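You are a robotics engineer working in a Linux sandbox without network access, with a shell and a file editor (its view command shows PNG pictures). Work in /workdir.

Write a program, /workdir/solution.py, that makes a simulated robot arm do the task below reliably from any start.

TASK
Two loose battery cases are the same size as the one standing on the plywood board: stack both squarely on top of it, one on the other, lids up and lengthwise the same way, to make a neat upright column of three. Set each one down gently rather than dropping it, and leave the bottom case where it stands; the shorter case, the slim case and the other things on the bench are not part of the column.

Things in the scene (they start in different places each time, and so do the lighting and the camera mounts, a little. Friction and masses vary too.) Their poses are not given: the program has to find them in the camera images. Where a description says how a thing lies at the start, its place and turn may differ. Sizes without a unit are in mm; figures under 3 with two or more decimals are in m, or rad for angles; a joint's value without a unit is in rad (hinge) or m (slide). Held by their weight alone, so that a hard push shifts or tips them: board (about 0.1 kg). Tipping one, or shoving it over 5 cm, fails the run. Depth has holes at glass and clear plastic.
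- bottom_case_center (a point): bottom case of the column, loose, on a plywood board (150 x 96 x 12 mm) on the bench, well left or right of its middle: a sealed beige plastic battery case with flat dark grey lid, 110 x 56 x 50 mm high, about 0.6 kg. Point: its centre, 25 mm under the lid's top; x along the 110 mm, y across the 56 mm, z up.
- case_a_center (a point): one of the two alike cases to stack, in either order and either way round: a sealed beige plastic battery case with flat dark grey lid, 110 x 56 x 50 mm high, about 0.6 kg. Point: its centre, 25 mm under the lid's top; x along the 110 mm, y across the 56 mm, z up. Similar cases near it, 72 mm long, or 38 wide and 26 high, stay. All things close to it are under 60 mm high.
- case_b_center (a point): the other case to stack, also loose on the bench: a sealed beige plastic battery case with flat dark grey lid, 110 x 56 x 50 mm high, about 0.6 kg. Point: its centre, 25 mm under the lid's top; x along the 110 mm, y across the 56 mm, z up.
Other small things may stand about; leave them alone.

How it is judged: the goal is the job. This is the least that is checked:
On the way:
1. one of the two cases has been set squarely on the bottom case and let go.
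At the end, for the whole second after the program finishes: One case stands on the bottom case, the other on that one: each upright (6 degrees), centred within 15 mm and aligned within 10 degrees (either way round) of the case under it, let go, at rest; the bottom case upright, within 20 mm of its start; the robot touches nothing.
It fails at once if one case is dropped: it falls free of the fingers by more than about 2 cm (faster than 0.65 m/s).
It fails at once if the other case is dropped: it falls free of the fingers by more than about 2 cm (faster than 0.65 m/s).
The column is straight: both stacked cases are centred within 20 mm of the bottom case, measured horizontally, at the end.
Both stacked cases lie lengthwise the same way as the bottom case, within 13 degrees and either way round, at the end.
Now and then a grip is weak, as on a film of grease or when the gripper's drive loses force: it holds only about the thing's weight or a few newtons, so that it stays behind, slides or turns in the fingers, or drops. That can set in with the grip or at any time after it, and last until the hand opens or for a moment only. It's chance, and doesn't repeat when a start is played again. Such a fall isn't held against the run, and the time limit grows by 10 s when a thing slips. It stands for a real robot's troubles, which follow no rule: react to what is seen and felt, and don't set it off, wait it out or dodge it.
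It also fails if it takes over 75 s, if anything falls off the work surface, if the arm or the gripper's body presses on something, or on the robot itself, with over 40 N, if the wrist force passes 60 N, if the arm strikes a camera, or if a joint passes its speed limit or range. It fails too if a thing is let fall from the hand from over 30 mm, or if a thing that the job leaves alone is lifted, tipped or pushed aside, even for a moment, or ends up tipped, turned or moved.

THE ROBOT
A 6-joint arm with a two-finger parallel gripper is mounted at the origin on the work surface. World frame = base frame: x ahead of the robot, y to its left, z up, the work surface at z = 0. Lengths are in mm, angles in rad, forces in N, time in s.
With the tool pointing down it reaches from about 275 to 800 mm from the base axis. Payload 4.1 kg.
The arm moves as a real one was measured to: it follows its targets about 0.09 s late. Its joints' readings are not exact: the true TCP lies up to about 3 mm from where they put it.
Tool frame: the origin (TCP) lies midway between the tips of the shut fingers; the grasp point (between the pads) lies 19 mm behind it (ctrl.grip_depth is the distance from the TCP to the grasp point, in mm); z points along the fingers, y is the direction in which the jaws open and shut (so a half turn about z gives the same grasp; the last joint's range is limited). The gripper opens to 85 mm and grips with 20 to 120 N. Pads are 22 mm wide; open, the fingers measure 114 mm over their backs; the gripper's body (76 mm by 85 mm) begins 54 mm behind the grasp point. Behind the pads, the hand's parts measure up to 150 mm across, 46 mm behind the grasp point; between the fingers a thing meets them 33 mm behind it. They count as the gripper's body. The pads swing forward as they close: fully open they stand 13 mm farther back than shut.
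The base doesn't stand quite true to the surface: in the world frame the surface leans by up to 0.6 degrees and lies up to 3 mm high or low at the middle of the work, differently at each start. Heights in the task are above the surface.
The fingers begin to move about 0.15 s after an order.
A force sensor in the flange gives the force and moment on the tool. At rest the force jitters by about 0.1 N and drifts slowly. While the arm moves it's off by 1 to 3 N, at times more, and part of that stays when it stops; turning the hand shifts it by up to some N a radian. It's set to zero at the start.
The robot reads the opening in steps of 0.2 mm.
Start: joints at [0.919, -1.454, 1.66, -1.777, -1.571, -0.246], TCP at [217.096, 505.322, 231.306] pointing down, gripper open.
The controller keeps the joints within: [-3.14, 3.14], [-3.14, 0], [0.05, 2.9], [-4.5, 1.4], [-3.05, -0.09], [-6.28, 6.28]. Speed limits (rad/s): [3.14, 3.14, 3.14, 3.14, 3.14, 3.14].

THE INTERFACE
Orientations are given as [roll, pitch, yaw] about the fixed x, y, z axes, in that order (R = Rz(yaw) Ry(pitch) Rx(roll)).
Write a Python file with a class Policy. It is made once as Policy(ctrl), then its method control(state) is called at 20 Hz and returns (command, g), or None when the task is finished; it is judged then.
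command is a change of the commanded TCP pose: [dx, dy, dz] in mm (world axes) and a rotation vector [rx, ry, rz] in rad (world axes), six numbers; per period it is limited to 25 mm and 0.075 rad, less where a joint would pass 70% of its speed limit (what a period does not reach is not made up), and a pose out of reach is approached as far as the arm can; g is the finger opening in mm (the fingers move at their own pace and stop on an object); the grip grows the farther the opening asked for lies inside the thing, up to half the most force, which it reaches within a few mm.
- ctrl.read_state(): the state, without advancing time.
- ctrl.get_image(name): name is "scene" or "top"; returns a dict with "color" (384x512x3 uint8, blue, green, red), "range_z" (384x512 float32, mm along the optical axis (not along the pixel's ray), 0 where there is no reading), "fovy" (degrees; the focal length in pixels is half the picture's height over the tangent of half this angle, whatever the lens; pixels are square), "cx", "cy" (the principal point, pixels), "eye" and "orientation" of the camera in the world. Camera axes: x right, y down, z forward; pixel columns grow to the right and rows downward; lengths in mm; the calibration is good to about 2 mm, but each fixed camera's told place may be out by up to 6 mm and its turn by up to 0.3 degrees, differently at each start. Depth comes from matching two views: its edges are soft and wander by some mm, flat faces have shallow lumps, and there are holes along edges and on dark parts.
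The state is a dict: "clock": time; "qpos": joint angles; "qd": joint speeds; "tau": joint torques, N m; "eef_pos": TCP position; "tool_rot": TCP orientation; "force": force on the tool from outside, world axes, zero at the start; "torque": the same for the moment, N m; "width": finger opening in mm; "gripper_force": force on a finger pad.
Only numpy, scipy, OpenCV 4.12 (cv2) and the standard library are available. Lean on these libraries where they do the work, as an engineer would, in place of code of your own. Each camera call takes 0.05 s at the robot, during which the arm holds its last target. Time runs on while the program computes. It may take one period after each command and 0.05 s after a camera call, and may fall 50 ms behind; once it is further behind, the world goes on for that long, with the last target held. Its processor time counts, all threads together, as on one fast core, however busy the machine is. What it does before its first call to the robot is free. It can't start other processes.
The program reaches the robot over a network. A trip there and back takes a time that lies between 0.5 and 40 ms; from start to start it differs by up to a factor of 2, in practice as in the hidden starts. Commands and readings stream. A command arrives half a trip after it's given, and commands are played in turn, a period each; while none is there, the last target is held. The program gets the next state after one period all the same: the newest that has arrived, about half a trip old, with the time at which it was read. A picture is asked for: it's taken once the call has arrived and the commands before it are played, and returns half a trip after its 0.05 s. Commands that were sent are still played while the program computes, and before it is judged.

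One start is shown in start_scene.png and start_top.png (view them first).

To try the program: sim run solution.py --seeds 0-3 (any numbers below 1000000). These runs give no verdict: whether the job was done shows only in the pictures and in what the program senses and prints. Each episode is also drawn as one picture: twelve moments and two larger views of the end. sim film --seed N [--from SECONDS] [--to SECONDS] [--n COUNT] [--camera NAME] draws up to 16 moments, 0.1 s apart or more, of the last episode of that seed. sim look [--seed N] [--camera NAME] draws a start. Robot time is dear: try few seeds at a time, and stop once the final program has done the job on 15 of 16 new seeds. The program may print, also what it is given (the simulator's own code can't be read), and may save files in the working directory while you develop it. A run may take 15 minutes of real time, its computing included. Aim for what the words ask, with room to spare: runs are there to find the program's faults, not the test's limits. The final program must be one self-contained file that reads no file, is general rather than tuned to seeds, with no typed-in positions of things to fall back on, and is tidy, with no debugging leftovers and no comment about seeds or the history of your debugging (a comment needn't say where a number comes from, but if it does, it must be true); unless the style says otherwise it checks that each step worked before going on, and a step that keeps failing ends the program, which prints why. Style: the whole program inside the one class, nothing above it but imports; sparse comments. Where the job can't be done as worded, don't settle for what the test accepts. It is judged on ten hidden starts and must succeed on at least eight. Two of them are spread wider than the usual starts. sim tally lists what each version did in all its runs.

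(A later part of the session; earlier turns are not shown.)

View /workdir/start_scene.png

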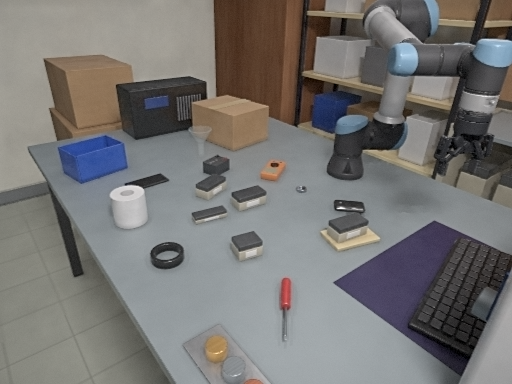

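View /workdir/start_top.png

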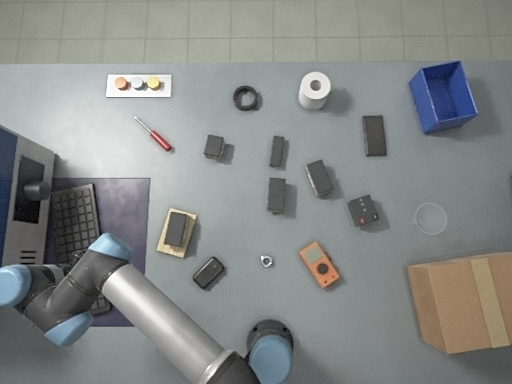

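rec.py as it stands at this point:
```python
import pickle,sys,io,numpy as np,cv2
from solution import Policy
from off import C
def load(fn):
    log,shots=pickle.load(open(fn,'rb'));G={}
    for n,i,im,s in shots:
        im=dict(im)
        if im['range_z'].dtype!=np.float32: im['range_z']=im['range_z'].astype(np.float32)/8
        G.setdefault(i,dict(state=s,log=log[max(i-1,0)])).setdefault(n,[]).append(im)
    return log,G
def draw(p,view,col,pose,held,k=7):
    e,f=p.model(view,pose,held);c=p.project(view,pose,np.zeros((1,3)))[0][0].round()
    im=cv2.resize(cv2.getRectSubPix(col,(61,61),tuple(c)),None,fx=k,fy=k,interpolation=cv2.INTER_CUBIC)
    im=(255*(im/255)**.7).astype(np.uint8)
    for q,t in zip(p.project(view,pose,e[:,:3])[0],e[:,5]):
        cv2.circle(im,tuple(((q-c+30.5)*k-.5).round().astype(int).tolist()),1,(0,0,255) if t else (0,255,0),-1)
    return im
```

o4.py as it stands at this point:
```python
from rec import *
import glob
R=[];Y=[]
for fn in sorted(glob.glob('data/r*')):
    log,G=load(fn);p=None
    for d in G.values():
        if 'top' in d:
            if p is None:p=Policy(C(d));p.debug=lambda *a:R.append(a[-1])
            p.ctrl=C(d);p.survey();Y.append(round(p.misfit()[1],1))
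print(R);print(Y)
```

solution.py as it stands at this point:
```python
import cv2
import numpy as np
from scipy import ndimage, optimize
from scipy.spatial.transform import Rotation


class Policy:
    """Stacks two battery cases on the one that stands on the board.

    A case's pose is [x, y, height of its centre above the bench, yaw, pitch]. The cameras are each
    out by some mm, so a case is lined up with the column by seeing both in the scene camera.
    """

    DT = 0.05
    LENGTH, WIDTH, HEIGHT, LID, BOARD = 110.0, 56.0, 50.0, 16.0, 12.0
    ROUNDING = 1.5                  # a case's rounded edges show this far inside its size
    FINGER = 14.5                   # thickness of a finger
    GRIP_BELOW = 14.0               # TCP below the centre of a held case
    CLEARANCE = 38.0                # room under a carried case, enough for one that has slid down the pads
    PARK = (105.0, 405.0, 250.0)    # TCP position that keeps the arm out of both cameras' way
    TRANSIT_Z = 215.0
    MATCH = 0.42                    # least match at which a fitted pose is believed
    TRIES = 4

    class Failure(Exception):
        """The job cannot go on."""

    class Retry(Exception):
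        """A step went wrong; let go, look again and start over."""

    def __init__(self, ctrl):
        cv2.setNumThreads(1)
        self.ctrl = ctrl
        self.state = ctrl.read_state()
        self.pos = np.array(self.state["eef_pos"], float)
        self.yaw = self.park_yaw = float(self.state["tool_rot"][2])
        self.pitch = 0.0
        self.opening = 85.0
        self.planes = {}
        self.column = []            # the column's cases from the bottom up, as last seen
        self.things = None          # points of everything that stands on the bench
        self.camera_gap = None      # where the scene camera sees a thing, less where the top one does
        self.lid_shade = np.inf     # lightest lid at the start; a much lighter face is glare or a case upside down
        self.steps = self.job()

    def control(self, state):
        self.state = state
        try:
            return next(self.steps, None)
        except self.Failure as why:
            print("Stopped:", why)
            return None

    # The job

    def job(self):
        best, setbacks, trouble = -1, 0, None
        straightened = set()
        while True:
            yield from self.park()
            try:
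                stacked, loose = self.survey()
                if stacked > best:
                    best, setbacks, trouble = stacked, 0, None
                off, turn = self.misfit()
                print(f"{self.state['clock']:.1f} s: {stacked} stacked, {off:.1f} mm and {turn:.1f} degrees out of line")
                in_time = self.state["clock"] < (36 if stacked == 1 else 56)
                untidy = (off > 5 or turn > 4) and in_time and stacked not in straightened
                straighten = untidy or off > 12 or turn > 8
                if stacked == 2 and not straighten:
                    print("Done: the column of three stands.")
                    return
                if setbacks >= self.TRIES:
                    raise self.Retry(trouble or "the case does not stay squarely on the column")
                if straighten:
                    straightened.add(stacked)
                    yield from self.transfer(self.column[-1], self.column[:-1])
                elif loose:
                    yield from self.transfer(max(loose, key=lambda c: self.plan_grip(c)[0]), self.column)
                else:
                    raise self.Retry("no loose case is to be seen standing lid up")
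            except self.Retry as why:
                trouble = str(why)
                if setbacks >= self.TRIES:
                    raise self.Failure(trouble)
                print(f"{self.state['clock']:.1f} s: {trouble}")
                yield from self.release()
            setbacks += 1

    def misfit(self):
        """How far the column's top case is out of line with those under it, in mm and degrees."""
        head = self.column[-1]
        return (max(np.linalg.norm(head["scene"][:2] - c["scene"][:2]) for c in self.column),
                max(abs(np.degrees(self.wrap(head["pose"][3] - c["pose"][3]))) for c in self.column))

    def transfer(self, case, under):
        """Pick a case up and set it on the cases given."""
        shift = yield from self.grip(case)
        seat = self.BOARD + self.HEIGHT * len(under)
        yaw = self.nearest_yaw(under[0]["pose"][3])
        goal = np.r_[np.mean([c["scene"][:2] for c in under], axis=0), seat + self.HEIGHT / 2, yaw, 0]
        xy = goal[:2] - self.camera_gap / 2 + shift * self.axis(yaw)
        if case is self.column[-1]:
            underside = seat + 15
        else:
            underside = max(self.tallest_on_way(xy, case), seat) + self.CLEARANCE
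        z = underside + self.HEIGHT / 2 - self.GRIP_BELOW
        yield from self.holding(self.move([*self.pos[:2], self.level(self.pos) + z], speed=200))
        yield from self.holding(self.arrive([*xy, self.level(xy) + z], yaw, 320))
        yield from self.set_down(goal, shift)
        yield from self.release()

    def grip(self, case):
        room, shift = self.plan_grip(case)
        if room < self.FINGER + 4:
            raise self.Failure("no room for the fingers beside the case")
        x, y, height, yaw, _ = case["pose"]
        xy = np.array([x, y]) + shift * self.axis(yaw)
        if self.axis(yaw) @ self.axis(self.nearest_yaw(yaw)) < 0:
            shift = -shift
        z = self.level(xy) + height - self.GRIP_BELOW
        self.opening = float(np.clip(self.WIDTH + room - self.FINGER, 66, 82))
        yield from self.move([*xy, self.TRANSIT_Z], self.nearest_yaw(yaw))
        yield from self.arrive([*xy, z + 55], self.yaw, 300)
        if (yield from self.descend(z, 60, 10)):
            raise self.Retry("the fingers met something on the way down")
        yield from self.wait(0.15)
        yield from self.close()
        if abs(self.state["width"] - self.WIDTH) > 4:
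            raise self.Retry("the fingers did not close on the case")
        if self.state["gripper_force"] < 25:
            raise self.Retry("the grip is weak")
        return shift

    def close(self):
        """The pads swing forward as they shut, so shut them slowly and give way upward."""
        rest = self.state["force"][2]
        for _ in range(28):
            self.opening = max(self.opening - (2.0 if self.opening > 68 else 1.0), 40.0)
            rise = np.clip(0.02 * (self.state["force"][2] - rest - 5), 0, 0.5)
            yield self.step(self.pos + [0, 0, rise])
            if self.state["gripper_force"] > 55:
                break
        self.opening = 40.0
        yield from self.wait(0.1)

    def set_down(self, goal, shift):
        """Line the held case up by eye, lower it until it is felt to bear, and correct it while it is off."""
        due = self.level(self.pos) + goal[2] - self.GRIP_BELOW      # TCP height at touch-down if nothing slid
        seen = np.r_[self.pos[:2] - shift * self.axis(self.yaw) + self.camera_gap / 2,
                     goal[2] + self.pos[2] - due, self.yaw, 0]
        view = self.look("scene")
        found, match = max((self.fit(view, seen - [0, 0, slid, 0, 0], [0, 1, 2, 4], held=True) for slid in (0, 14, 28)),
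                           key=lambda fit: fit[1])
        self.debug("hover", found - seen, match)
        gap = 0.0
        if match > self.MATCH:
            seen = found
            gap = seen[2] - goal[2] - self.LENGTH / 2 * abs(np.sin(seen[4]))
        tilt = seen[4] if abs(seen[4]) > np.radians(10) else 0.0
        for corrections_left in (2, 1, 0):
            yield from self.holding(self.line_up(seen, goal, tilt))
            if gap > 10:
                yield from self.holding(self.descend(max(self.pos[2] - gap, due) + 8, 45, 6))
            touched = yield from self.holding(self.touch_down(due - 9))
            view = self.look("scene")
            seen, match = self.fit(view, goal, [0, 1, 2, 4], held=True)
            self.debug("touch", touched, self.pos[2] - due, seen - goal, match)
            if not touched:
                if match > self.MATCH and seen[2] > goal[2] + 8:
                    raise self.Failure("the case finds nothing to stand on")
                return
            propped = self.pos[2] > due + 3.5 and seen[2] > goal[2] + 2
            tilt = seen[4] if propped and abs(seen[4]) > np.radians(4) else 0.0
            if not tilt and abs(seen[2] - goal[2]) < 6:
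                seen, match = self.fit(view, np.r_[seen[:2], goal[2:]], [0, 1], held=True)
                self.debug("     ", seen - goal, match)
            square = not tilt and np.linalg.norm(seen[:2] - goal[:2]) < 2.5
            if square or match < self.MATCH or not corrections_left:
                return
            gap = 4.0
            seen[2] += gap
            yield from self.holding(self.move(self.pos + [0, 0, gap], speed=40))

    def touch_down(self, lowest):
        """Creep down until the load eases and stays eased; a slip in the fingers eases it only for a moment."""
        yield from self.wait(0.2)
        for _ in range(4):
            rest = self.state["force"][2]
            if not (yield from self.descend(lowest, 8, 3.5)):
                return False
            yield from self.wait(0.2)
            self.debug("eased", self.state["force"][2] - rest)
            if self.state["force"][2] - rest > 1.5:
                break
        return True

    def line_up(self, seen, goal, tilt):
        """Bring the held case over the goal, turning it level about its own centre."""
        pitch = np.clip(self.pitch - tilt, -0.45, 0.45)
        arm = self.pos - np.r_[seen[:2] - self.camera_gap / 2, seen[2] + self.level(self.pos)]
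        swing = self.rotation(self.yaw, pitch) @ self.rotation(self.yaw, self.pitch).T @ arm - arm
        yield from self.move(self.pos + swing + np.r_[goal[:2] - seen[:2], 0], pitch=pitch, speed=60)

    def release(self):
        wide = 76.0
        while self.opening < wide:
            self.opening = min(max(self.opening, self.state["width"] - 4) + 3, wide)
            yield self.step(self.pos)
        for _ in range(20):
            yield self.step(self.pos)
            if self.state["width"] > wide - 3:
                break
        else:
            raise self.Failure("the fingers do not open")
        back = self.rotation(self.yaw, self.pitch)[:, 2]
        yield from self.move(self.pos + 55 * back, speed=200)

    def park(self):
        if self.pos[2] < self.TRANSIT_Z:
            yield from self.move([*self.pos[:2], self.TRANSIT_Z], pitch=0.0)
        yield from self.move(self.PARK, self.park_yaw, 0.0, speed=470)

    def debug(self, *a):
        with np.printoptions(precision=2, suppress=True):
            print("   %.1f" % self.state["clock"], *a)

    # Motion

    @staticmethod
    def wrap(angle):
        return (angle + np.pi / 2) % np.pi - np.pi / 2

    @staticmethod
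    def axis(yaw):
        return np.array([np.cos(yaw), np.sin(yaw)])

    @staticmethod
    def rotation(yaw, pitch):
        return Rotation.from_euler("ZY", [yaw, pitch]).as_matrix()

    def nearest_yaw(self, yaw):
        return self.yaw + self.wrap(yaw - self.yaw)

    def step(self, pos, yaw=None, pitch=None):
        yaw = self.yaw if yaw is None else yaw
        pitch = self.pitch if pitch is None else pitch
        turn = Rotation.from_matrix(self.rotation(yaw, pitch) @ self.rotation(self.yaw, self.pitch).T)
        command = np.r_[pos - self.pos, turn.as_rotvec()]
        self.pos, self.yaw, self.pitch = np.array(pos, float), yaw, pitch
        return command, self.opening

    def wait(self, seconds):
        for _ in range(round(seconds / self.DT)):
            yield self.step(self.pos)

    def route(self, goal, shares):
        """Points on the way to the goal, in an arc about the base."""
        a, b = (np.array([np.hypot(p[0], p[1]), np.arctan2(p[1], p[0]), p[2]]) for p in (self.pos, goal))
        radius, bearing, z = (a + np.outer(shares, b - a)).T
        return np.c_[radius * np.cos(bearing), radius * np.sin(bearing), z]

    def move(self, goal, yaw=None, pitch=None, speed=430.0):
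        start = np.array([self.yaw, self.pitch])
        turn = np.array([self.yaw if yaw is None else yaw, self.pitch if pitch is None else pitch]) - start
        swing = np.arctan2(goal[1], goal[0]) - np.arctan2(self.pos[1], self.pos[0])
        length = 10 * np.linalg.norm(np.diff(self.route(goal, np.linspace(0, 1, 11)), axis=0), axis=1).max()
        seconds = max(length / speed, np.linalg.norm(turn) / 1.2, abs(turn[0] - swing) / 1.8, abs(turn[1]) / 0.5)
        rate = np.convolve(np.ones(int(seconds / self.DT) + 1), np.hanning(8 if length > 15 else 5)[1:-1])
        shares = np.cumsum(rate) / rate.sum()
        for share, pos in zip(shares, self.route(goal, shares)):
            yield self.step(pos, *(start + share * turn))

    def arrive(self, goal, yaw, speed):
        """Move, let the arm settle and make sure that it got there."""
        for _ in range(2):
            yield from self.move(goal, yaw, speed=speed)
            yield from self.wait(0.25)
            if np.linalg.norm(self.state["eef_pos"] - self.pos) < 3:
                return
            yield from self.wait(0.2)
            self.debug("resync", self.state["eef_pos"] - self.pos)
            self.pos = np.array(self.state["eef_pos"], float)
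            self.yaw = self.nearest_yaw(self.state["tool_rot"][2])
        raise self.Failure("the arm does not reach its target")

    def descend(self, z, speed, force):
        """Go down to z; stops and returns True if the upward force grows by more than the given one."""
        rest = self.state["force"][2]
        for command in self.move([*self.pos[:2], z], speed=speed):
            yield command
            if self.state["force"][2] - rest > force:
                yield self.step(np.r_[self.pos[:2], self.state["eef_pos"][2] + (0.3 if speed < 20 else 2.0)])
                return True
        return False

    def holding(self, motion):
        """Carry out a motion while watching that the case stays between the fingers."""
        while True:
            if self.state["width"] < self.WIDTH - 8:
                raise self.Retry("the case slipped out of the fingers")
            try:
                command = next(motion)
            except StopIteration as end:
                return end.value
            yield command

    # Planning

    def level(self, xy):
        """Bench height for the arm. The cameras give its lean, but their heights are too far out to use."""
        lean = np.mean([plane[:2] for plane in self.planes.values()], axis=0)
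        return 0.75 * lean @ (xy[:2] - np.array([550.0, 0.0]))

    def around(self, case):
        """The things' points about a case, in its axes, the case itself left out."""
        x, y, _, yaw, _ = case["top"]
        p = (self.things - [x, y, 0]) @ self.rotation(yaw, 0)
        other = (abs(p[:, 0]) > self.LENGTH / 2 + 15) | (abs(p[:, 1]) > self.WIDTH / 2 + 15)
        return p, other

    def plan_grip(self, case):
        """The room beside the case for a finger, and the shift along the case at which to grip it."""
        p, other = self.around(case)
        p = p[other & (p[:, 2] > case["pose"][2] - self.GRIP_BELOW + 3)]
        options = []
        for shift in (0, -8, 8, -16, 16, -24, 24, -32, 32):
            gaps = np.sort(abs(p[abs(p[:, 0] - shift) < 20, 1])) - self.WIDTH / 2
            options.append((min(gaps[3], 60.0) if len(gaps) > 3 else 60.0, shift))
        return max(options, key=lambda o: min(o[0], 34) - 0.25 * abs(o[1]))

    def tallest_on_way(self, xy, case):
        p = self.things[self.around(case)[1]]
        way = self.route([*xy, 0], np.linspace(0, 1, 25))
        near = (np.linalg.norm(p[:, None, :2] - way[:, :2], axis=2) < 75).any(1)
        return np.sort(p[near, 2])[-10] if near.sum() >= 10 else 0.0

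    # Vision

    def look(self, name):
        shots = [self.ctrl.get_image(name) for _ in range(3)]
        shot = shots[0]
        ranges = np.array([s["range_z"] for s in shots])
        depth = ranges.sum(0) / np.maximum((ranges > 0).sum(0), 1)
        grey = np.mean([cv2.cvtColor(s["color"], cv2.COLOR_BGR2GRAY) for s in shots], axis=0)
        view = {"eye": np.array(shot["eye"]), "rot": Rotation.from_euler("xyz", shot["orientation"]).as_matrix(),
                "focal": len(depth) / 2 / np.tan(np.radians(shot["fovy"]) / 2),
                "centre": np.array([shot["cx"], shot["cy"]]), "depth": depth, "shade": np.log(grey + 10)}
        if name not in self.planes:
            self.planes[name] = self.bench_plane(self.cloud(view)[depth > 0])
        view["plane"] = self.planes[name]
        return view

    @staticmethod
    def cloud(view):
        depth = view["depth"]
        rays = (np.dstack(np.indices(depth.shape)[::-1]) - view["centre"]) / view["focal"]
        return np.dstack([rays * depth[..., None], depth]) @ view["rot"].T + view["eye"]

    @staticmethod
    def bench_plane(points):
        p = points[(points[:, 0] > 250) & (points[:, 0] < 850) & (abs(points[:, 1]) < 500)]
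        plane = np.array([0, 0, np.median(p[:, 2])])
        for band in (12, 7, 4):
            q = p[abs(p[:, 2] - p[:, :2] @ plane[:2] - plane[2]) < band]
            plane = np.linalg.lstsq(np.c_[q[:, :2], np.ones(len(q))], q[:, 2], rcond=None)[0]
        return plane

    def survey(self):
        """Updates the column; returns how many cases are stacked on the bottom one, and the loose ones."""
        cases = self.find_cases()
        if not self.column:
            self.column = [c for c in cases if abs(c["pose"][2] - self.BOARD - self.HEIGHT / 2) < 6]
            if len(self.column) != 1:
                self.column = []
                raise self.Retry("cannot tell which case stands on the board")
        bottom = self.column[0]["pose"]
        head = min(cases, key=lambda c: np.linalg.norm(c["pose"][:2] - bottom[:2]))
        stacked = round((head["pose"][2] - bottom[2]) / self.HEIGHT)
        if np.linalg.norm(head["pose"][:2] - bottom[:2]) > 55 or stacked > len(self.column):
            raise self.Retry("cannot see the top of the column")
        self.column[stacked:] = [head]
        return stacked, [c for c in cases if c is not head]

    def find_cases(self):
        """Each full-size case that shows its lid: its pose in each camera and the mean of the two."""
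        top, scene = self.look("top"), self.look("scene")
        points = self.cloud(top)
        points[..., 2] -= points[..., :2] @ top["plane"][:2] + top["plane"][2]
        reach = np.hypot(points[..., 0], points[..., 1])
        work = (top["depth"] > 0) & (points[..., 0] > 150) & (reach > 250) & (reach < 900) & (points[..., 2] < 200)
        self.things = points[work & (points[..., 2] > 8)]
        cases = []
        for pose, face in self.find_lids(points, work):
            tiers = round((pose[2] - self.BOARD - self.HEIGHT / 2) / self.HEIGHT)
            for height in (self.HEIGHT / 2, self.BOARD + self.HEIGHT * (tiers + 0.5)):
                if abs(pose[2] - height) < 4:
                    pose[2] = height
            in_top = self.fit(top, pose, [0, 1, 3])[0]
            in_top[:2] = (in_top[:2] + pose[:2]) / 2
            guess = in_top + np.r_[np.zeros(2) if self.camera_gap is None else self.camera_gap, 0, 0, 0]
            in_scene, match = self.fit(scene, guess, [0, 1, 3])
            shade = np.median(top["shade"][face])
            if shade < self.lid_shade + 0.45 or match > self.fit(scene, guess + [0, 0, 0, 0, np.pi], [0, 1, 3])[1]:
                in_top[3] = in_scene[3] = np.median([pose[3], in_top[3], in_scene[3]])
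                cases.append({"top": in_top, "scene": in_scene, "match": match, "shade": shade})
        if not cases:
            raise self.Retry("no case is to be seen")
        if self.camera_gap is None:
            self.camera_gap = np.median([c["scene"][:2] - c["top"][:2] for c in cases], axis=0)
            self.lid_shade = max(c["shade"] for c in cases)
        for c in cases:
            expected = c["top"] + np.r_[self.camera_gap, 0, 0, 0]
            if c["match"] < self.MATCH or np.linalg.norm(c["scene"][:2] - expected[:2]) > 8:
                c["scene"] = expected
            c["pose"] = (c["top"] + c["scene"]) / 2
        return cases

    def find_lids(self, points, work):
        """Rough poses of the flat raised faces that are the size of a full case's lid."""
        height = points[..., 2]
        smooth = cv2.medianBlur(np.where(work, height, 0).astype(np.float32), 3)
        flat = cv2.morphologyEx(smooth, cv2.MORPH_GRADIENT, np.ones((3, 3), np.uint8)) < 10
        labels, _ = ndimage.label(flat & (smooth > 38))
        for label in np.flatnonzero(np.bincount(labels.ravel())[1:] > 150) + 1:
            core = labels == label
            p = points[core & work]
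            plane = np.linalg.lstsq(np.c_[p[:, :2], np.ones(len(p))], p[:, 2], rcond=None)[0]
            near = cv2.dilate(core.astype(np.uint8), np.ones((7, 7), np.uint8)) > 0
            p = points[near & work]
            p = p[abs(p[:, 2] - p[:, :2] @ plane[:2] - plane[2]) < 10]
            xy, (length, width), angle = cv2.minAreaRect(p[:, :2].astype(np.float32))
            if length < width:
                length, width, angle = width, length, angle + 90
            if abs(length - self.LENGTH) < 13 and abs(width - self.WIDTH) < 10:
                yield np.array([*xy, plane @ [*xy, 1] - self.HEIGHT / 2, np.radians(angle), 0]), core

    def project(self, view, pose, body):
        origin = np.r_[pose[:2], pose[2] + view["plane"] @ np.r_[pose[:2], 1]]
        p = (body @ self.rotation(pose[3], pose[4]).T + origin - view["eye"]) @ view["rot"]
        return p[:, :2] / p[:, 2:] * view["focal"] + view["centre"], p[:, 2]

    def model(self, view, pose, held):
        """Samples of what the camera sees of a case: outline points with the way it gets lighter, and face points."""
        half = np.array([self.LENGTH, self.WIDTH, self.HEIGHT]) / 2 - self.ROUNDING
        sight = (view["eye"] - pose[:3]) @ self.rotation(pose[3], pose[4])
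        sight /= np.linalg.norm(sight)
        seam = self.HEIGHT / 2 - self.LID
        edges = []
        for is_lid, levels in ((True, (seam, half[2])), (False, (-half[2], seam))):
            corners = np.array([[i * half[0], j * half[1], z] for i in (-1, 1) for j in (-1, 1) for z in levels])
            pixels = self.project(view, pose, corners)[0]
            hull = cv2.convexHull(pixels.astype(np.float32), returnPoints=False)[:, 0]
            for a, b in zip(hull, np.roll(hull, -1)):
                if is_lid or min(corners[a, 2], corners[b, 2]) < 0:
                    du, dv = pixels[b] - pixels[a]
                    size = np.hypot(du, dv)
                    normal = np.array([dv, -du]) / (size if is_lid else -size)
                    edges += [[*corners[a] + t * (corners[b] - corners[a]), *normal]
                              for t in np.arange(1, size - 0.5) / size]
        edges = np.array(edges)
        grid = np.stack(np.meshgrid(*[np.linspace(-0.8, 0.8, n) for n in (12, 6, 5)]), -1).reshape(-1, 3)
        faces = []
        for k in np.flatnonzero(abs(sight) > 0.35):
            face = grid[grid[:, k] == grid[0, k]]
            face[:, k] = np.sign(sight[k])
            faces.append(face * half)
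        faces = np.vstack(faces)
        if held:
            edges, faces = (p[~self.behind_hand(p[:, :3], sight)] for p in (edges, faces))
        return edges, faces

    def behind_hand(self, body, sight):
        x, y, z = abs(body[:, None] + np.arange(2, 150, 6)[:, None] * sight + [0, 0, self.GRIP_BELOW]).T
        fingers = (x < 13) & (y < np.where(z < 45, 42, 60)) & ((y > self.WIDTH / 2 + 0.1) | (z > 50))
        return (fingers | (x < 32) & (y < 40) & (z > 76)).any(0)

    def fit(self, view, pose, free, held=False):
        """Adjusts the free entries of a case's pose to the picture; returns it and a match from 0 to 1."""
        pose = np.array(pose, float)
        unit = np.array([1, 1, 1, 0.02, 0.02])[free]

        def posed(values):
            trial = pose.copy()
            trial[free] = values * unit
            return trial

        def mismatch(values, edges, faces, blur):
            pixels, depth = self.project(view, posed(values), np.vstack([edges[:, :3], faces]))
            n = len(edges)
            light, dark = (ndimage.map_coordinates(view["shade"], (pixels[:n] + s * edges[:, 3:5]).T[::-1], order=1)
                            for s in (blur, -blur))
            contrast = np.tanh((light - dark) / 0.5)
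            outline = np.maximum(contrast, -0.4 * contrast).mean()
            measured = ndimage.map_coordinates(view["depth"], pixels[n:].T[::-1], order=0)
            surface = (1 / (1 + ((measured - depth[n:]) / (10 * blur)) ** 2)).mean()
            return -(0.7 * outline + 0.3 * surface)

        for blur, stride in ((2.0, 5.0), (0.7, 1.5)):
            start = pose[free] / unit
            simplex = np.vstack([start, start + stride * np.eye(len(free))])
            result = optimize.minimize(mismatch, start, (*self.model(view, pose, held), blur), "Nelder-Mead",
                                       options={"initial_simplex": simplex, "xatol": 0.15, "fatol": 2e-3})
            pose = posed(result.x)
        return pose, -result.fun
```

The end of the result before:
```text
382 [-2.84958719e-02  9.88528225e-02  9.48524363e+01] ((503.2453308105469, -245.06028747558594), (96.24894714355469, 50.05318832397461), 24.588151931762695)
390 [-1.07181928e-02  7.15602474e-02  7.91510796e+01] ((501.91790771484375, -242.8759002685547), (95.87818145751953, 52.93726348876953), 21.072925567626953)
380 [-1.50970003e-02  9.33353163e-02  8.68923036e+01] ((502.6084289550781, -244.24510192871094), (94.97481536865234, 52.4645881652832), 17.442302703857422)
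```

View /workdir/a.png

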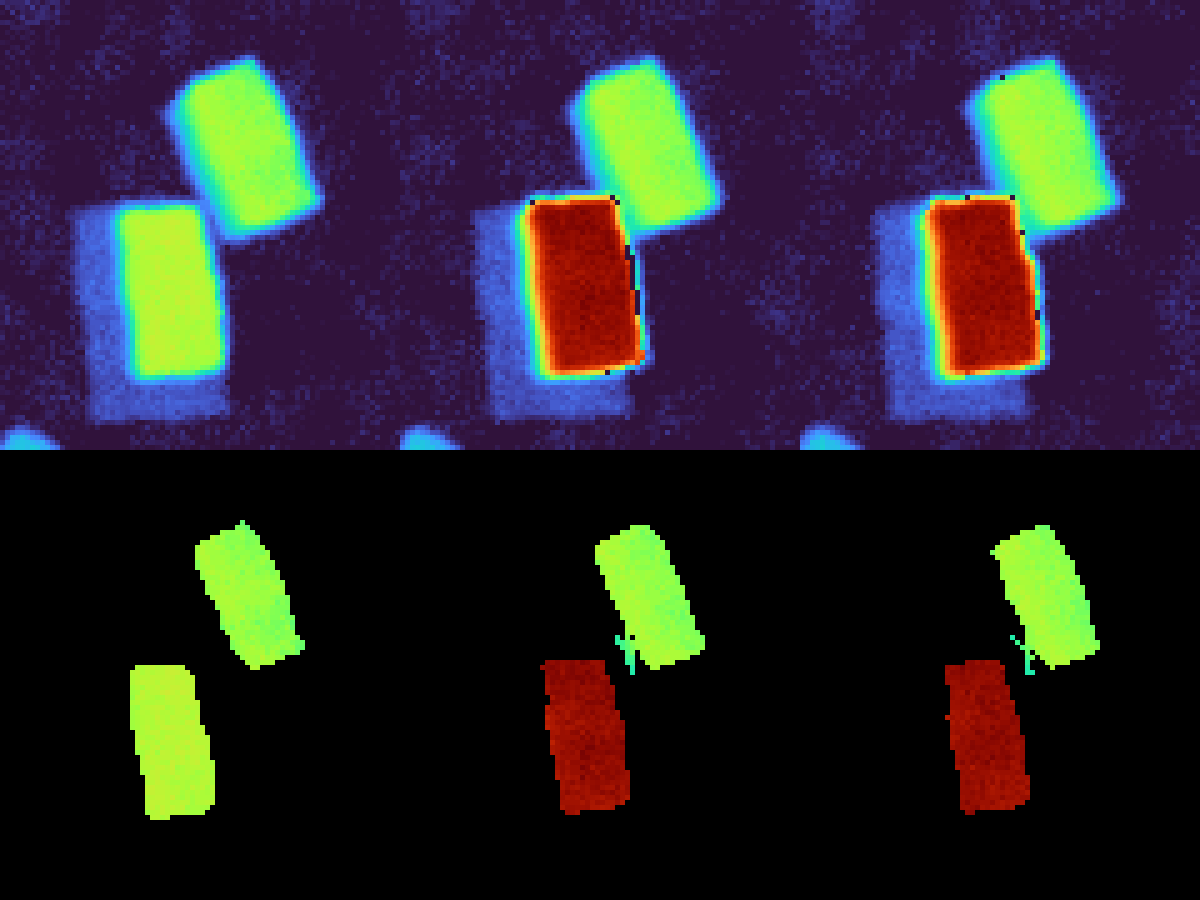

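```bash
cd /workdir; python3 - <<'E'
s=open('solution.py').read()
def rep(a,b):
    global s
    assert s.count(a)==1,a
    s=s.replace(a,b)
def block(a,b,new):
    global s
    i=s.index(a);j=s.index(b);s=s[:i]+new+s[j:]
rep("ndimage.label(flat & (smooth > 38))","ndimage.label(ndimage.binary_opening(flat & (smooth > 38), np.ones((4, 4))))")
rep("np.radians(angle), 0]), core","np.radians(angle), 0]), plane[:2], core")
rep('"""Rough poses of the flat raised faces that are the size of a full case\'s lid."""','"""The flat raised faces that are the size of a full case\'s lid: rough pose, slope and pixels of each."""')
block("        for pose, face in self.find_lids","        if not cases:",'''        for rough, slope, face in self.find_lids(points, work):
            shade = np.median(top["shade"][face])
            dark = shade < self.lid_shade + 0.45
            if np.linalg.norm(slope) > 0.1:
                rough[:2] += self.HEIGHT / 2 * slope
                if dark:
                    cases.append({"top": rough, "scene": rough, "match": 0.0, "shade": shade})
                continue
            tiers = round((rough[2] - self.BOARD - self.HEIGHT / 2) / self.HEIGHT)
            for height in (self.HEIGHT / 2, self.BOARD + self.HEIGHT * (tiers + 0.5)):
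                if abs(rough[2] - height) < 4:
                    rough[2] = height
            in_top = self.fit(top, rough, [0, 1, 3])[0]
            in_top[:2] = (in_top[:2] + rough[:2]) / 2
            guess = in_top + np.r_[np.zeros(2) if self.camera_gap is None else self.camera_gap, 0, 0, 0]
            in_scene, match = self.fit(scene, guess, [0, 1, 3])
            self.debug("lid", rough, np.degrees([rough[3], in_top[3], in_scene[3]]), slope, match)
            if dark or match > self.fit(scene, guess + [0, 0, 0, 0, np.pi], [0, 1, 3])[1]:
                in_top[3] = in_scene[3] = np.median([rough[3], in_top[3], in_scene[3]])
                cases.append({"top": in_top, "scene": in_scene, "match": match, "shade": shade})
''')
block("    def plan_grip(self","    def tallest_on_way",'''    def plan_grip(self, case):
        """The room beside the case for a finger, and the shift along the case at which to grip it."""
        p, other = self.around(case)
        x, y, z = (p[other] - [0, 0, case["pose"][2] - self.GRIP_BELOW]).T
        options = []
        for shift in (0, -8, 8, -16, 16, -24, 24, -32, 32):
            gaps = np.sort(abs(y[(abs(x - shift) < 20) & (z > 3)])) - self.WIDTH / 2
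            room = min(gaps[3], 60.0) if len(gaps) > 3 else 60.0
            in_way_of_body = np.count_nonzero((abs(x - shift) < 44) & (abs(y) < 80) & (z > 58)) > 5
            options.append((0.0 if in_way_of_body else room, shift))
        return max(options, key=lambda o: min(o[0], self.ROOM) - 0.25 * abs(o[1]))

    def choose(self, loose):
        """Of the cases with enough room about them, the one nearest the column, before that grows in the way."""
        return max(loose, key=lambda c: (min(self.plan_grip(c)[0], self.ROOM),
                                         -np.linalg.norm(c["pose"][:2] - self.column[0]["pose"][:2])))

''')
rep("max(loose, key=lambda c: self.plan_grip(c)[0])","self.choose(loose)")
rep("    GRIP_BELOW =","    ROOM = 34.0                     # gap beside a case that a finger enters with ease\n    GRIP_BELOW =")
open('solution.py','w').write(s)
E
cat > o4.py <<'E'
from rec import *
import glob
for fn in sys.argv[1:]:
    log,G=load(fn);p=None;print(fn)
    for d in G.values():
        if 'top' in d and 'scene' in d:
            if p is None:p=Policy(C(d))
            p.ctrl=C(d);n,l=p.survey();print(n,np.round(p.misfit(),1),[(c['pose'].round(1),p.plan_grip(c)) for c in l])
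E
python3 o4.py data/r14148*; python3 o4.py old/r139* old/r137* | grep -v lid | cut -c1-200
```

```text
data/r14148_113221.pkl
   0.6 lid [ 629.3  -286.6    25.      0.86    0.  ] [49.19 50.45 51.57] [ 0.06 -0.02] 0.5043264427477531
   0.6 lid [558.35  47.21  25.     2.59   0.  ] [148.56 148.37 148.58] [-0.01  0.03] 0.5546114149874176
   0.6 lid [ 402.89 -191.02   37.      0.11    0.  ] [6.13 8.92 9.31] [-0.01 -0.04] 0.5539334981797639
0 [0. 0.] [(array([ 626.8, -285. ,   25. ,    0.9,    0. ]), (60.0, 0)), (array([555.1,  50.4,  25. ,   2.6,   0. ]), (60.0, 0))]
   0.6 lid [ 626.06 -283.93   25.      0.89    0.  ] [50.88 49.7  51.79] [0.05 0.01] 0.5037243546584701
   0.6 lid [559.48  46.27  25.     2.57   0.  ] [147.26 148.54 149.02] [-0.03 -0.  ] 0.5511555881150647
   0.6 lid [ 402.88 -189.64   37.      0.13    0.  ] [ 7.39  8.46 10.19] [ 0.02 -0.05] 0.557877978573452
0 [0. 0.] [(array([ 624.4, -282.8,   25. ,    0.9,    0. ]), (60.0, 0)), (array([556.4,  49.6,  25. ,   2.6,   0. ]), (60.0, 0))]
   0.6 lid [ 623.49 -282.34   25.      0.9     0.  ] [51.39 50.52 51.35] [0.04 0.  ] 0.5088953641644937
   0.6 lid [558.9  47.5  25.    2.6   0. ] [148.79 148.   149.73] [-0.    0.03] 0.543438484281215
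   0.6 lid [ 404.94 -190.11   37.      0.16    0.  ] [ 9.35  8.57 10.2 ] [ 0.   -0.05] 0.559634306525239
0 [0. 0.] [(array([ 621.9, -280.3,   25. ,    0.9,    0. ]), (60.0, 0)), (array([556.2,  49.8,  25. ,   2.6,   0. ]), (60.0, 0))]
   0.6 lid [558.5   48.22  25.     2.58   0.  ] [148.09 147.96 148.7 ] [-0.02 -0.  ] 0.5447091403333877
   0.6 lid [ 504.28 -248.12   31.03    0.4     0.  ] [22.9  23.95 24.34] [-0.02  0.09] 0.419667925551686
   0.6 lid [ 404.31 -191.54   37.      0.13    0.  ] [7.2  8.58 9.4 ] [ 0.01 -0.01] 0.5713869490244603
0 [0. 0.] [(array([555.9,  50.1,  25. ,   2.6,   0. ]), (60.0, 0)), (array([ 5.018e+02, -2.455e+02,  3.100e+01,  4.000e-01,  0.000e+00]), (np.float64(32.291328529922225), 0))]
   0.6 lid [ 401.   -191.71   87.      0.1     0.  ] [ 6.    8.6  10.63] [ 0.03 -0.04] 0.5853923982031123
1 [2.1 0. ] [(array([ 4.991e+02, -2.391e+02,  3.160e+01,  3.000e-01,  0.000e+00]), (60.0, 24))]
   0.6 lid [ 402.21 -192.14   87.      0.11    0.  ] [6.08 8.77 8.33] [ 0.02 -0.01] 0.5950118688613163
1 [2.1 0.2] []
   0.6 lid [ 504.32 -245.77   31.24    0.29    0.  ] [16.48 23.77 27.42] [-0.02  0.09] 0.42984529495788315
   0.6 lid [ 401.56 -191.41   87.      0.11    0.  ] [6.27 8.7  9.59] [ 0.02 -0.06] 0.5963543454382585
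1 [1.9 0.1] [(array([ 4.990e+02, -2.453e+02,  3.120e+01,  4.000e-01,  0.000e+00]), (60.0, 32))]
   0.6 lid [ 402.21 -190.62   87.      0.15    0.  ] [ 8.47  8.62 10.34] [ 0.02 -0.05] 0.5886505333356011
1 [2. 0.] []
   0.6 lid [ 401.41 -191.82   87.      0.11    0.  ] [6.3  8.73 9.31] [ 0.01 -0.05] 0.5924903665046357
1 [2.1 0.2] []
data/r14148_64000.pkl
   0.6 lid [623.08 105.37  25.     3.12   0.  ] [179.   175.55 176.38] [0.   0.03] 0.5602963602354657
   0.6 lid [ 507.91 -101.78   25.      3.13    0.  ] [179.05 179.22 178.81] [0. 0.] 0.5484943421286941
   0.6 lid [402.72 354.21  37.     3.14   0.  ] [179.75 177.67 178.09] [-0.03 -0.05] 0.5468897409975331
0 [0. 0.] [(array([622.9, 108.8,  25. ,   3.1,   0. ]), (np.float64(49.60505213638743), 0)), (array([507. , -97.4,  25. ,   3.1,   0. ]), (60.0, 0))]
   0.6 lid [618.5  104.61  25.     3.14   0.  ] [179.95 175.39 177.12] [-0.01  0.03] 0.5494967115138344
   0.6 lid [507.88 116.76  25.     0.07   0.  ] [4.19 3.15 4.05] [-0.03  0.01] 0.5464337118585725
   0.6 lid [402.71 353.4   37.     3.14   0.  ] [179.99 177.28 178.5 ] [-0.03 -0.03] 0.5448381256901738
0 [0. 0.] [(array([622.1, 109. ,  25. ,   3.1,   0. ]), (np.float64(48.61536612332628), 0)), (array([5.068e+02, 1.226e+02, 2.500e+01, 1.000e-01, 0.000e+00]), (60.0, 0))]
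   0.6 lid [624.   104.53  25.     3.13   0.  ] [179.56 178.14 176.33] [0.   0.04] 0.5595792547825517
   0.6 lid [398.83 353.81  87.     3.07   0.  ] [175.96 177.19 177.6 ] [-0.01  0.01] 0.6638809625589385
1 [1.  1.3] [(array([623.6, 109.3,  25. ,   3.1,   0. ]), (np.float64(49.07294121659248), 0))]
   0.6 lid [477.69 270.13  25.     0.09   0.  ] [ 5.31  5.61 10.37] [0.01 0.02] 0.5431178065907712
   0.6 lid [399.62 353.49  87.     3.12   0.  ] [178.8  177.25 177.48] [-0.01  0.01] 0.679587872718082
1 [1.1 1. ] [(array([4.754e+02, 2.740e+02, 2.500e+01, 1.000e-01, 0.000e+00]), (60.0, 32))]
   0.6 lid [401.63 351.53 137.     0.07   0.  ] [3.93 3.39 2.99] [-0.02  0.06] 0.704190690018816
2 [1.8 5.9] []
   0.6 lid [399.77 353.72 137.     3.1    0.  ] [177.83 177.79 178.44] [-0.01  0.05] 0.7123607322716033
2 [0.9 0.7] []
old/r13905_23588.pkl
0 [0. 0.] [(array([603. , 113.2,  25. ,   1.8,   0. ]), (60.0, 0)), (array([496.2, -28.6,  25. ,   0.7,   0. ]), (60.0, 0))]
1 [2.3 0.3] [(array([496. , -28.5,  25. ,   0.7,   0. ]), (60.0, 0))]
2 [1.7 0.6] []
old/r13905_33125.pkl
0 [0. 0.] [(array([668.5, -41.5,  25. ,   3. ,   0. ]), (np.float64(45.43539479336505), 0)), (array([654.1,  87.6,  25. ,   1.6,   0. ]), (60.0, 0))]
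1 [2.8 0.5] [(array([668.4, -41.4,  25. ,   3. ,   0. ]), (60.0, 0))]
2 [2.7 1.6] []
old/r13905_59775.pkl
0 [0. 0.] [(array([606.6, 175.9,  25. ,   1.3,   0. ]), (60.0, 0)), (array([496.6, -63. ,  25. ,   1.4,   0. ]), (60.0, 0))]
1 [1.9 0.2] [(array([496.6, -63.5,  25. ,   1.4,   0. ]), (60.0, 0))]
2 [3.2 1.5] []
old/r13905_81185.pkl
0 [0. 0.] [(array([ 580.8, -102.8,   25. ,    3.1,    0. ]), (np.float64(41.01283726772051), 0)), (array([420.4, -62.8,  25. ,   1.6,   0. ]), (60.0, 0))]
1 [1.8 0.7] [(array([ 580.7, -102.7,   25. ,    3.1,    0. ]), (np.float64(40.73000313369185), 0))]
2 [1.5 0.4] []
old/r13947_27960.pkl
0 [0. 0.] [(array([6.836e+02, 9.290e+01, 2.500e+01, 6.000e-01, 0.000e+00]), (60.0, 0)), (array([532.8, -58. ,  25. ,   2.1,   0. ]), (60.0, 0))]
1 [0.8 0.6] [(array([532.5, -57.8,  25. ,   2.1,   0. ]), (60.0, 0))]
1 [1.5 0.7] [(array([530.8, -58.9,  25. ,   2.1,   0. ]), (60.0, 0))]
2 [0.9 0.4] []
old/r13950_188173.pkl
0 [0. 0.] [(array([6.106e+02, 5.860e+01, 2.500e+01, 6.000e-01, 0.000e+00]), (np.float64(47.09389712977011), 0)), (array([440.9, -56.8,  25. ,   2.2,   0. ]), (60.0, 0))]
1 [1.5 2.1] [(array([6.108e+02, 5.800e+01, 2.500e+01, 6.000e-01, 0.000e+00]), (np.float64(46.549433931562845), 0))]
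2 [2.1 2.3] []
old/r13952_59502.pkl
0 [0. 0.] [(array([ 635.2, -143.8,   25. ,    0.9,    0. ]), (60.0, 0)), (array([541.3,  72.6,  25. ,   2.2,   0. ]), (np.float64(35.12814300289525), 0))]
1 [2.7 0.4] [(array([541.2,  72.7,  25. ,   2.2,   0. ]), (np.float64(35.8094718187044), 0))]
2 [3.9 2.4] []
old/r13952_6185.pkl
0 [0. 0.] [(array([635.7,  57. ,  25. ,   0.8,   0. ]), (60.0, 0)), (array([ 628.2, -217. ,   25. ,    1. ,    0. ]), (60.0, 0))]
1 [2.  0.7] [(array([ 628.5, -217.6,   25. ,    1. ,    0. ]), (60.0, 0))]
2 [2.5 0.7] []
old/r13788_48111.pkl
0 [0. 0.] [(array([ 686. , -121.8,   25. ,    2.2,    0. ]), (60.0, 0)), (array([697.5, 137.7,  25. ,   0.8,   0. ]), (60.0, 0))]
1 [2.5 2.3] [(array([697.2, 137.7,  25. ,   0.8,   0. ]), (60.0, 0))]
2 [4.2 2.2] []
old/r13788_52836.pkl
0 [0. 0.] [(array([710. ,  86.1,  25. ,   2.9,   0. ]), (60.0, 0)), (array([ 618.4, -114.1,   25. ,    0.7,    0. ]), (np.float64(38.16877375488943), 0))]
1 [2.9 0. ] [(array([ 618.6, -114.4,   25. ,    0.7,    0. ]), (np.float64(39.616348046747405), 0))]
2 [3.3 0.5] []
old/r13788_54547.pkl
0 [0. 0.] [(array([661.7,   9.6,  25. ,   2.4,   0. ]), (60.0, 0)), (array([641.8, 208.5,  25. ,   2.8,   0. ]), (60.0, 0))]
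1 [0.8 0.2] [(array([641.7, 208.6,  25. ,   2.8,   0. ]), (60.0, 0))]
2 [1.  0.5] []
old/r13789_48237.pkl
0 [0. 0.] [(array([6.585e+02, 5.180e+01, 2.500e+01, 3.000e-01, 0.000e+00]), (60.0, 0)), (array([574.2, -62.7,  25. ,   3.1,   0. ]), (60.0, 0))]
1 [1.1 0.7] [(array([575.1, -62.3,  25. ,   3.1,   0. ]), (60.0, 0))]
2 [1.4 1.7] []
```

```bash
cd /workdir; cat > o8.py <<'E'
from rec import *
np.set_printoptions(precision=2,suppress=True,linewidth=200)
log,G=load('data/r14148_64000.pkl')
for s in log[::5]:
    if 38<s['clock']<48.5: print('%.2f'%s['clock'],s['eef_pos'],np.degrees(s['tool_rot']),'%.1f'%np.degrees(s['cyaw']),s['g'],'%.1f %.1f'%(s['width'],s['gripper_force']),s['force'],s['torque'])
E
python3 o8.py; cat > o9.py <<'E'
from rec import *
import glob
from scipy import ndimage
R={}
for fn in glob.glob('data/r*')+glob.glob('old/r*'):
  log,G=load(fn);p=None
  for d in G.values():
    if 'top' not in d: continue
    if p is None:p=Policy(C(d))
    p.ctrl=C(d);top=p.look('top');P=p.cloud(top);P[...,2]-=P[...,:2]@top['plane'][:2]+top['plane'][2]
    reach=np.hypot(P[...,0],P[...,1]);work=(top['depth']>0)&(P[...,0]>150)&(reach>250)&(reach<900)&(P[...,2]<200)
    sm=cv2.medianBlur(np.where(work,P[...,2],0).astype(np.float32),3);fl=cv2.morphologyEx(sm,cv2.MORPH_GRADIENT,np.ones((3,3),np.uint8))<10
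    L,_=ndimage.label(ndimage.binary_opening(fl&(sm>38),np.ones((4,4))))
    for l in np.flatnonzero(np.bincount(L.ravel())[1:]>150)+1:
        c=L==l;q=P[c&work];pl=np.linalg.lstsq(np.c_[q[:,:2],np.ones(len(q))],q[:,2],rcond=None)[0]
        for k,b in((7,10),(5,10),(5,7)):
            q=P[(cv2.dilate(c.astype(np.uint8),np.ones((k,k),np.uint8))>0)&work];q=q[abs(q[:,2]-q[:,:2]@pl[:2]-pl[2])<b]
            xy,s,a=cv2.minAreaRect(q[:,:2].astype(np.float32));R.setdefault((k,b),[]).append([max(s),min(s),pl@[*xy,1],*xy])
for k,r in R.items():
    r=np.array(r);print(k);full=(r[:,0]>96)&(r[:,0]<135)&(r[:,1]>40)&(r[:,1]<76)&(r[:,3]>330)&(r[:,3]<760)
    print(' full',full.sum(),np.percentile(r[full,:2],[0,2,50,98,100],axis=0).round().T.tolist())
    o=r[~full];o=o[(o[:,0]>88)&(o[:,0]<135)&(o[:,1]<76)];print(' near',np.unique(o[:,:3].round(),axis=0).tolist()[-14:], o[:,1].min() if len(o) else 0)
E
python3 o9.py
```

```text
38.12 [483.9  275.07 189.91] [-179.98   -0.1     5.75] 5.8 79.23847668672865 79.2 0.0 [-0.39  0.88  2.68] [ 0.04 -0.01  0.04]
38.38 [483.61 275.02 116.83] [-180.     -0.01    5.76] 5.8 79.23847668672865 79.2 0.0 [-0.63  1.15  0.98] [0.05 0.01 0.04]
38.62 [482.95 274.78  67.48] [179.98   0.1    5.75] 5.8 79.23847668672865 79.2 0.0 [-0.66  0.87 -0.95] [0.02 0.01 0.02]
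38.88 [483.38 274.93  66.09] [180.     0.     5.75] 5.8 79.23847668672865 79.2 0.0 [-0.87  1.18  0.53] [0.04 0.01 0.05]
39.12 [483.47 274.97  61.25] [-180.     -0.02    5.75] 5.8 79.23847668672865 79.2 0.0 [-1.13  1.22  0.28] [0.03 0.02 0.05]
39.38 [483.39 274.94  47.04] [-180.     -0.      5.75] 5.8 79.23847668672865 79.2 0.0 [-0.44  1.8  -0.02] [ 0.05 -0.    0.04]
39.62 [483.4  274.94  32.57] [180.    -0.     5.75] 5.8 79.23847668672865 79.2 0.0 [-0.81  1.7   0.07] [ 0.04 -0.01  0.04]
39.88 [483.37 274.96  18.15] [-180.      0.      5.76] 5.8 79.23847668672865 79.2 0.0 [-0.29  0.78  0.32] [ 0.02 -0.01  0.02]
40.12 [483.3  274.91  11.13] [180.     0.02   5.76] 5.8 79.23847668672865 79.2 0.0 [-0.09  1.24  0.96] [ 0.04 -0.02  0.03]
40.38 [483.36 274.95  11.11] [180.     0.     5.76] 5.8 69.23847668672865 77.5 0.0 [-0.05  0.96  0.74] [ 0.05 -0.02  0.03]
40.62 [483.38 274.94  11.12] [180.    -0.     5.76] 5.8 63.238476686728646 67.5 0.0 [-0.08  1.13  0.74] [ 0.06 -0.02  0.01]
40.88 [483.37 274.94  11.13] [-180.     -0.      5.76] 5.8 58.238476686728646 62.4 0.0 [0.16 1.18 0.95] [ 0.04 -0.01  0.02]
41.12 [483.64 274.75  11.36] [179.97  -0.04   5.75] 5.8 53.238476686728646 57.5 11.0 [-1.96 -1.2   6.36] [-0.73  0.38  0.09]
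41.38 [483.76 274.86  11.69] [179.98  -0.07   5.75] 5.8 40.0 56.3 60.1 [-1.59 -0.14  8.52] [-0.73  0.32  0.06]
41.62 [482.6  274.7   26.47] [179.97   0.18   5.75] 5.8 40.0 56.3 63.3 [ 0.34  1.67 -8.31] [ 0.04 -0.04  0.02]
41.88 [483.02 274.84  73.1 ] [179.98   0.1    5.76] 5.8 40.0 56.3 63.3 [-0.59  1.06 -6.42] [ 0.03 -0.03  0.03]
42.12 [483.08 274.85 120.57] [179.98   0.09   5.76] 5.8 40.0 56.3 63.3 [-1.13  1.47 -6.1 ] [ 0.08 -0.03  0.07]
42.38 [483.32 274.95 159.35] [180.     0.01   5.76] 5.7 40.0 56.3 63.3 [-0.38  0.69 -4.86] [ 0.04 -0.02  0.02]
42.62 [475.13 285.41 162.38] [179.96   0.09   4.8 ] 2.6 40.0 56.3 63.3 [ 1.57 -1.64 -7.31] [-0.33 -0.35  0.03]
42.88 [432.63 334.69 162.56] [179.96   0.1    0.65] -1.3 40.0 56.3 63.3 [-0.5   2.85 -6.57] [0.19 0.04 0.03]
43.12 [408.48 358.05 162.72] [179.96   0.09  -1.48] -1.6 40.0 56.3 63.3 [-0.42  1.8  -7.54] [0.1  0.08 0.03]
43.58 [408.3  357.97 162.67] [179.95   0.09  -1.57] -1.6 40.0 56.3 63.3 [ 0.64  0.97 -7.29] [ 0.07 -0.06  0.  ]
43.83 [407.6  356.6  161.84] [179.96   0.07  -1.58] -1.6 40.0 56.3 63.3 [ 0.    0.87 -6.31] [ 0.03 -0.04  0.03]
44.08 [407.55 356.57 152.51] [179.95   0.08  -1.57] -1.6 40.0 56.3 63.3 [ 0.2   1.27 -6.73] [ 0.05 -0.04  0.03]
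44.33 [407.5  356.57 141.37] [179.95   0.09  -1.57] -1.6 40.0 56.3 63.3 [-0.81  0.72 -6.78] [ 0.03 -0.02  0.05]
44.58 [407.44 356.52 133.99] [179.94   0.11  -1.57] -1.6 40.0 56.3 63.3 [-0.52  1.36 -6.73] [ 0.05 -0.03  0.05]
44.83 [407.51 356.57 133.81] [179.95   0.09  -1.57] -1.6 40.0 56.3 63.3 [-0.98  1.21 -6.4 ] [ 0.05 -0.03  0.04]
45.08 [407.52 356.56 132.81] [179.95   0.08  -1.58] -1.6 40.0 56.3 63.3 [-0.4   1.65 -6.78] [ 0.05 -0.06  0.07]
45.33 [407.5  356.57 130.84] [179.95   0.09  -1.57] -1.6 40.0 56.3 63.3 [-0.72  2.02 -5.93] [ 0.05 -0.05  0.07]
45.58 [407.51 356.56 128.86] [179.95   0.09  -1.58] -1.6 40.0 56.3 63.3 [-1.08  1.31 -6.41] [ 0.04 -0.04  0.05]
45.83 [407.51 356.57 126.93] [179.95   0.08  -1.57] -1.6 40.0 56.3 63.3 [-1.05  1.67 -6.72] [ 0.06 -0.03  0.05]
46.08 [407.49 356.55 124.93] [179.95   0.09  -1.57] -1.6 40.0 56.3 63.3 [-0.98  1.46 -6.58] [ 0.06 -0.02  0.06]
46.33 [407.75 356.69 124.07] [179.98   0.01  -1.57] -1.6 40.0 56.3 63.7 [-1.42  1.93  0.36] [-0.23  0.25  0.04]
46.78 [407.76 356.67 124.11] [179.98   0.03  -1.57] -1.6 61.27 56.3 63.4 [-0.29  2.26 -2.11] [ 0.05 -0.09  0.04]
47.03 [407.87 356.74 124.31] [180.     0.    -1.57] -1.6 76.0 63.8 0.0 [-0.09  1.84  1.15] [ 0.07 -0.02  0.06]
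47.28 [407.87 356.76 124.37] [-180.     -0.     -1.57] -1.6 76.0 76.0 0.0 [-0.39  1.83  0.98] [ 0.05 -0.03  0.05]
47.53 [407.69 356.63 139.72] [179.96   0.06  -1.58] -1.6 76.0 76.0 0.0 [ 0.23  1.84 -0.86] [0.03 0.   0.04]
47.78 [408.12 356.91 176.36] [-179.97   -0.06   -1.57] -1.6 76.0 76.0 0.0 [0.19 0.86 0.63] [0.02 0.01 0.02]
48.03 [407.69 356.64 193.64] [179.96   0.07  -1.58] -1.6 76.0 76.0 0.0 [ 1.1   0.94 -0.39] [ 0.03 -0.03  0.02]
48.28 [405.99 357.83 215.24] [-179.99   -0.03   -1.11] 3.7 76.0 76.0 0.0 [0.98 0.86 0.46] [-0.06 -0.19  0.06]
(7, 10)
 full 131 [[101.0, 103.0, 107.0, 128.0, 135.0], [50.0, 51.0, 55.0, 67.0, 73.0]]
 near [[111.0, 10.0, 187.0], [116.0, 11.0, 187.0], [117.0, 7.0, 171.0], [117.0, 11.0, 184.0], [118.0, 9.0, 187.0], [118.0, 13.0, 187.0], [120.0, 10.0, 186.0], [120.0, 11.0, 181.0], [120.0, 11.0, 188.0], [121.0, 11.0, 188.0], [125.0, 8.0, 168.0], [125.0, 8.0, 189.0], [125.0, 10.0, 188.0], [135.0, 13.0, 190.0]] 7.011664390563965
(5, 10)
 full 131 [[101.0, 102.0, 107.0, 125.0, 132.0], [50.0, 51.0, 55.0, 63.0, 70.0]]
 near [[105.0, 10.0, 187.0], [111.0, 7.0, 171.0], [111.0, 11.0, 187.0], [112.0, 13.0, 187.0], [113.0, 11.0, 184.0], [114.0, 9.0, 187.0], [115.0, 11.0, 181.0], [117.0, 11.0, 188.0], [118.0, 10.0, 186.0], [118.0, 11.0, 188.0], [119.0, 8.0, 168.0], [122.0, 8.0, 189.0], [123.0, 10.0, 188.0], [132.0, 12.0, 190.0]] 6.803916931152344
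(5, 7)
 full 131 [[99.0, 100.0, 105.0, 123.0, 131.0], [48.0, 49.0, 53.0, 60.0, 65.0]]
 near [[111.0, 7.0, 171.0], [111.0, 11.0, 187.0], [112.0, 12.0, 183.0], [113.0, 10.0, 183.0], [114.0, 9.0, 187.0], [114.0, 11.0, 180.0], [117.0, 10.0, 186.0], [117.0, 11.0, 188.0], [118.0, 11.0, 188.0], [119.0, 8.0, 168.0], [122.0, 8.0, 189.0], [122.0, 10.0, 188.0], [129.0, 11.0, 189.0], [131.0, 9.0, 156.0]] 6.366029262542725
```

```bash
cd /workdir; sed -i 's/\[max(s),min(s),pl@\[\*xy,1\],\*xy\]/[max(s),min(s),pl@[*xy,1],*xy,int(fn.split("_")[1][:-4])]/' o9.py; cat >> o9.py <<'E'
r=np.array(R[(5,7)]);np.set_printoptions(suppress=True,linewidth=200)
print(r[(r[:,1]>40)&(r[:,0]>113)&(r[:,0]<140)&(r[:,1]<80)].round())
o=r[(r[:,1]>40)&(r[:,0]<97)&(r[:,0]>78)];print(np.percentile(o[:,:2],[0,50,100],axis=0))
E
python3 o9.py | tail -20; cat > o10.py <<'E'
from rec import *
import glob
X=[]
for fn in glob.glob('data/r*')+glob.glob('old/r*'):
    log,G=load(fn);p=None;last=None
    for i,d in G.items():
        if p is None: p=Policy(C(d));p.debug=lambda *a:0
        if 'scene' not in d: continue
        p.ctrl=C(d);s=p.state=d['state']
        if s['width']<70: last=(p.look('scene'),s)
        else:
            n,l=p.survey();h=p.column[-1]
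            if last and abs(last[1]['tool_rot'][1])<.02:
                v,s=last;y=s['tool_rot'][2];q=p.fit(v,np.r_[h['scene'][:3]+[2,-2,0],y,0],[0,1,3],True)[0]
                X.append([np.degrees(q[3]-y),np.degrees(p.wrap(h['pose'][3]-y)),np.linalg.norm(q[:2]-h['scene'][:2]),s['width']])
            last=None
X=np.array(X);np.set_printoptions(suppress=True);print(X.round(1).T);print((X[:,0]-X[:,1]).std(),X[:,1].std())
E
python3 o10.py
```

```text
(7, 10)
 full 131 [[101.0, 103.0, 107.0, 128.0, 135.0], [50.0, 51.0, 55.0, 67.0, 73.0]]
 near [[111.0, 10.0, 187.0], [116.0, 11.0, 187.0], [117.0, 7.0, 171.0], [117.0, 11.0, 184.0], [118.0, 9.0, 187.0], [118.0, 13.0, 187.0], [120.0, 10.0, 186.0], [120.0, 11.0, 181.0], [120.0, 11.0, 188.0], [121.0, 11.0, 188.0], [125.0, 8.0, 168.0], [125.0, 8.0, 189.0], [125.0, 10.0, 188.0], [135.0, 13.0, 190.0]] 7.011664390563965
(5, 10)
 full 131 [[101.0, 102.0, 107.0, 125.0, 132.0], [50.0, 51.0, 55.0, 63.0, 70.0]]
 near [[105.0, 10.0, 187.0], [111.0, 7.0, 171.0], [111.0, 11.0, 187.0], [112.0, 13.0, 187.0], [113.0, 11.0, 184.0], [114.0, 9.0, 187.0], [115.0, 11.0, 181.0], [117.0, 11.0, 188.0], [118.0, 10.0, 186.0], [118.0, 11.0, 188.0], [119.0, 8.0, 168.0], [122.0, 8.0, 189.0], [123.0, 10.0, 188.0], [132.0, 12.0, 190.0]] 6.803916931152344
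(5, 7)
 full 131 [[99.0, 100.0, 105.0, 123.0, 131.0], [48.0, 49.0, 53.0, 60.0, 65.0]]
 near [[111.0, 7.0, 171.0], [111.0, 11.0, 187.0], [112.0, 12.0, 183.0], [113.0, 10.0, 183.0], [114.0, 9.0, 187.0], [114.0, 11.0, 180.0], [117.0, 10.0, 186.0], [117.0, 11.0, 188.0], [118.0, 11.0, 188.0], [119.0, 8.0, 168.0], [122.0, 8.0, 189.0], [122.0, 10.0, 188.0], [129.0, 11.0, 189.0], [131.0, 9.0, 156.0]] 6.366029262542725
[[  124.    53.   168.   436.   740. 81185.]
 [  122.    56.   168.   436.   740. 81185.]
 [  120.    51.   165.   446.   733. 33125.]
 [  131.    50.   167.   444.   734. 33125.]
 [  129.    52.   166.   442.   733. 33125.]]
[[80.87089539 49.13976669]
 [85.73728943 66.77722168]
 [96.69432831 92.1292572 ]]
[[ 3.1 -0.5 -1.2  4.2 -0.4 -0.8 -0.   1.2  0.9 -0.2  0.5  1.6 -0.4 -3.1
  -1.3 -0.5  3.5  1.7  1.4  0.5 -0.5  3.1 -3.1 -3.7  5.   0.9  0.3  2.3
   0.5  2.3 -0.3 -1.4 -0.9 -2.8]
 [-0.7 -0.6 -1.2  5.  -0.6 -0.4 -0.3  0.1  1.2 -0.3 -0.4  0.  -0.1 -2.
  -1.6 -1.8  2.5  0.2 -0.6  0.  -0.1  0.4  0.7 -0.9 -0.4  0.  -0.6 -0.4
   0.4 -1.4 -0.9 -0.3  0.  -0.6]
 [ 0.4  1.   0.8  1.1  0.3  0.4  1.4  1.1  0.7  0.4  0.8  0.6  1.   1.6
   1.3  0.   1.2  1.   1.3  0.6  0.6  2.1  4.6  3.9  4.9  2.6  1.2  2.2
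   0.8  1.8  1.1  0.2  0.8  1.4]
 [55.4 55.1 55.3 56.3 55.3 55.4 55.4 55.4 55.4 55.4 55.3 55.3 55.4 55.4
  55.3 55.3 55.4 55.4 55.4 55.4 55.1 55.4 55.4 55.4 55.3 55.3 55.4 55.3
  55.4 55.4 55.4 55.4 55.4 55.4]]
1.796113121485255 1.2177676700526272
```

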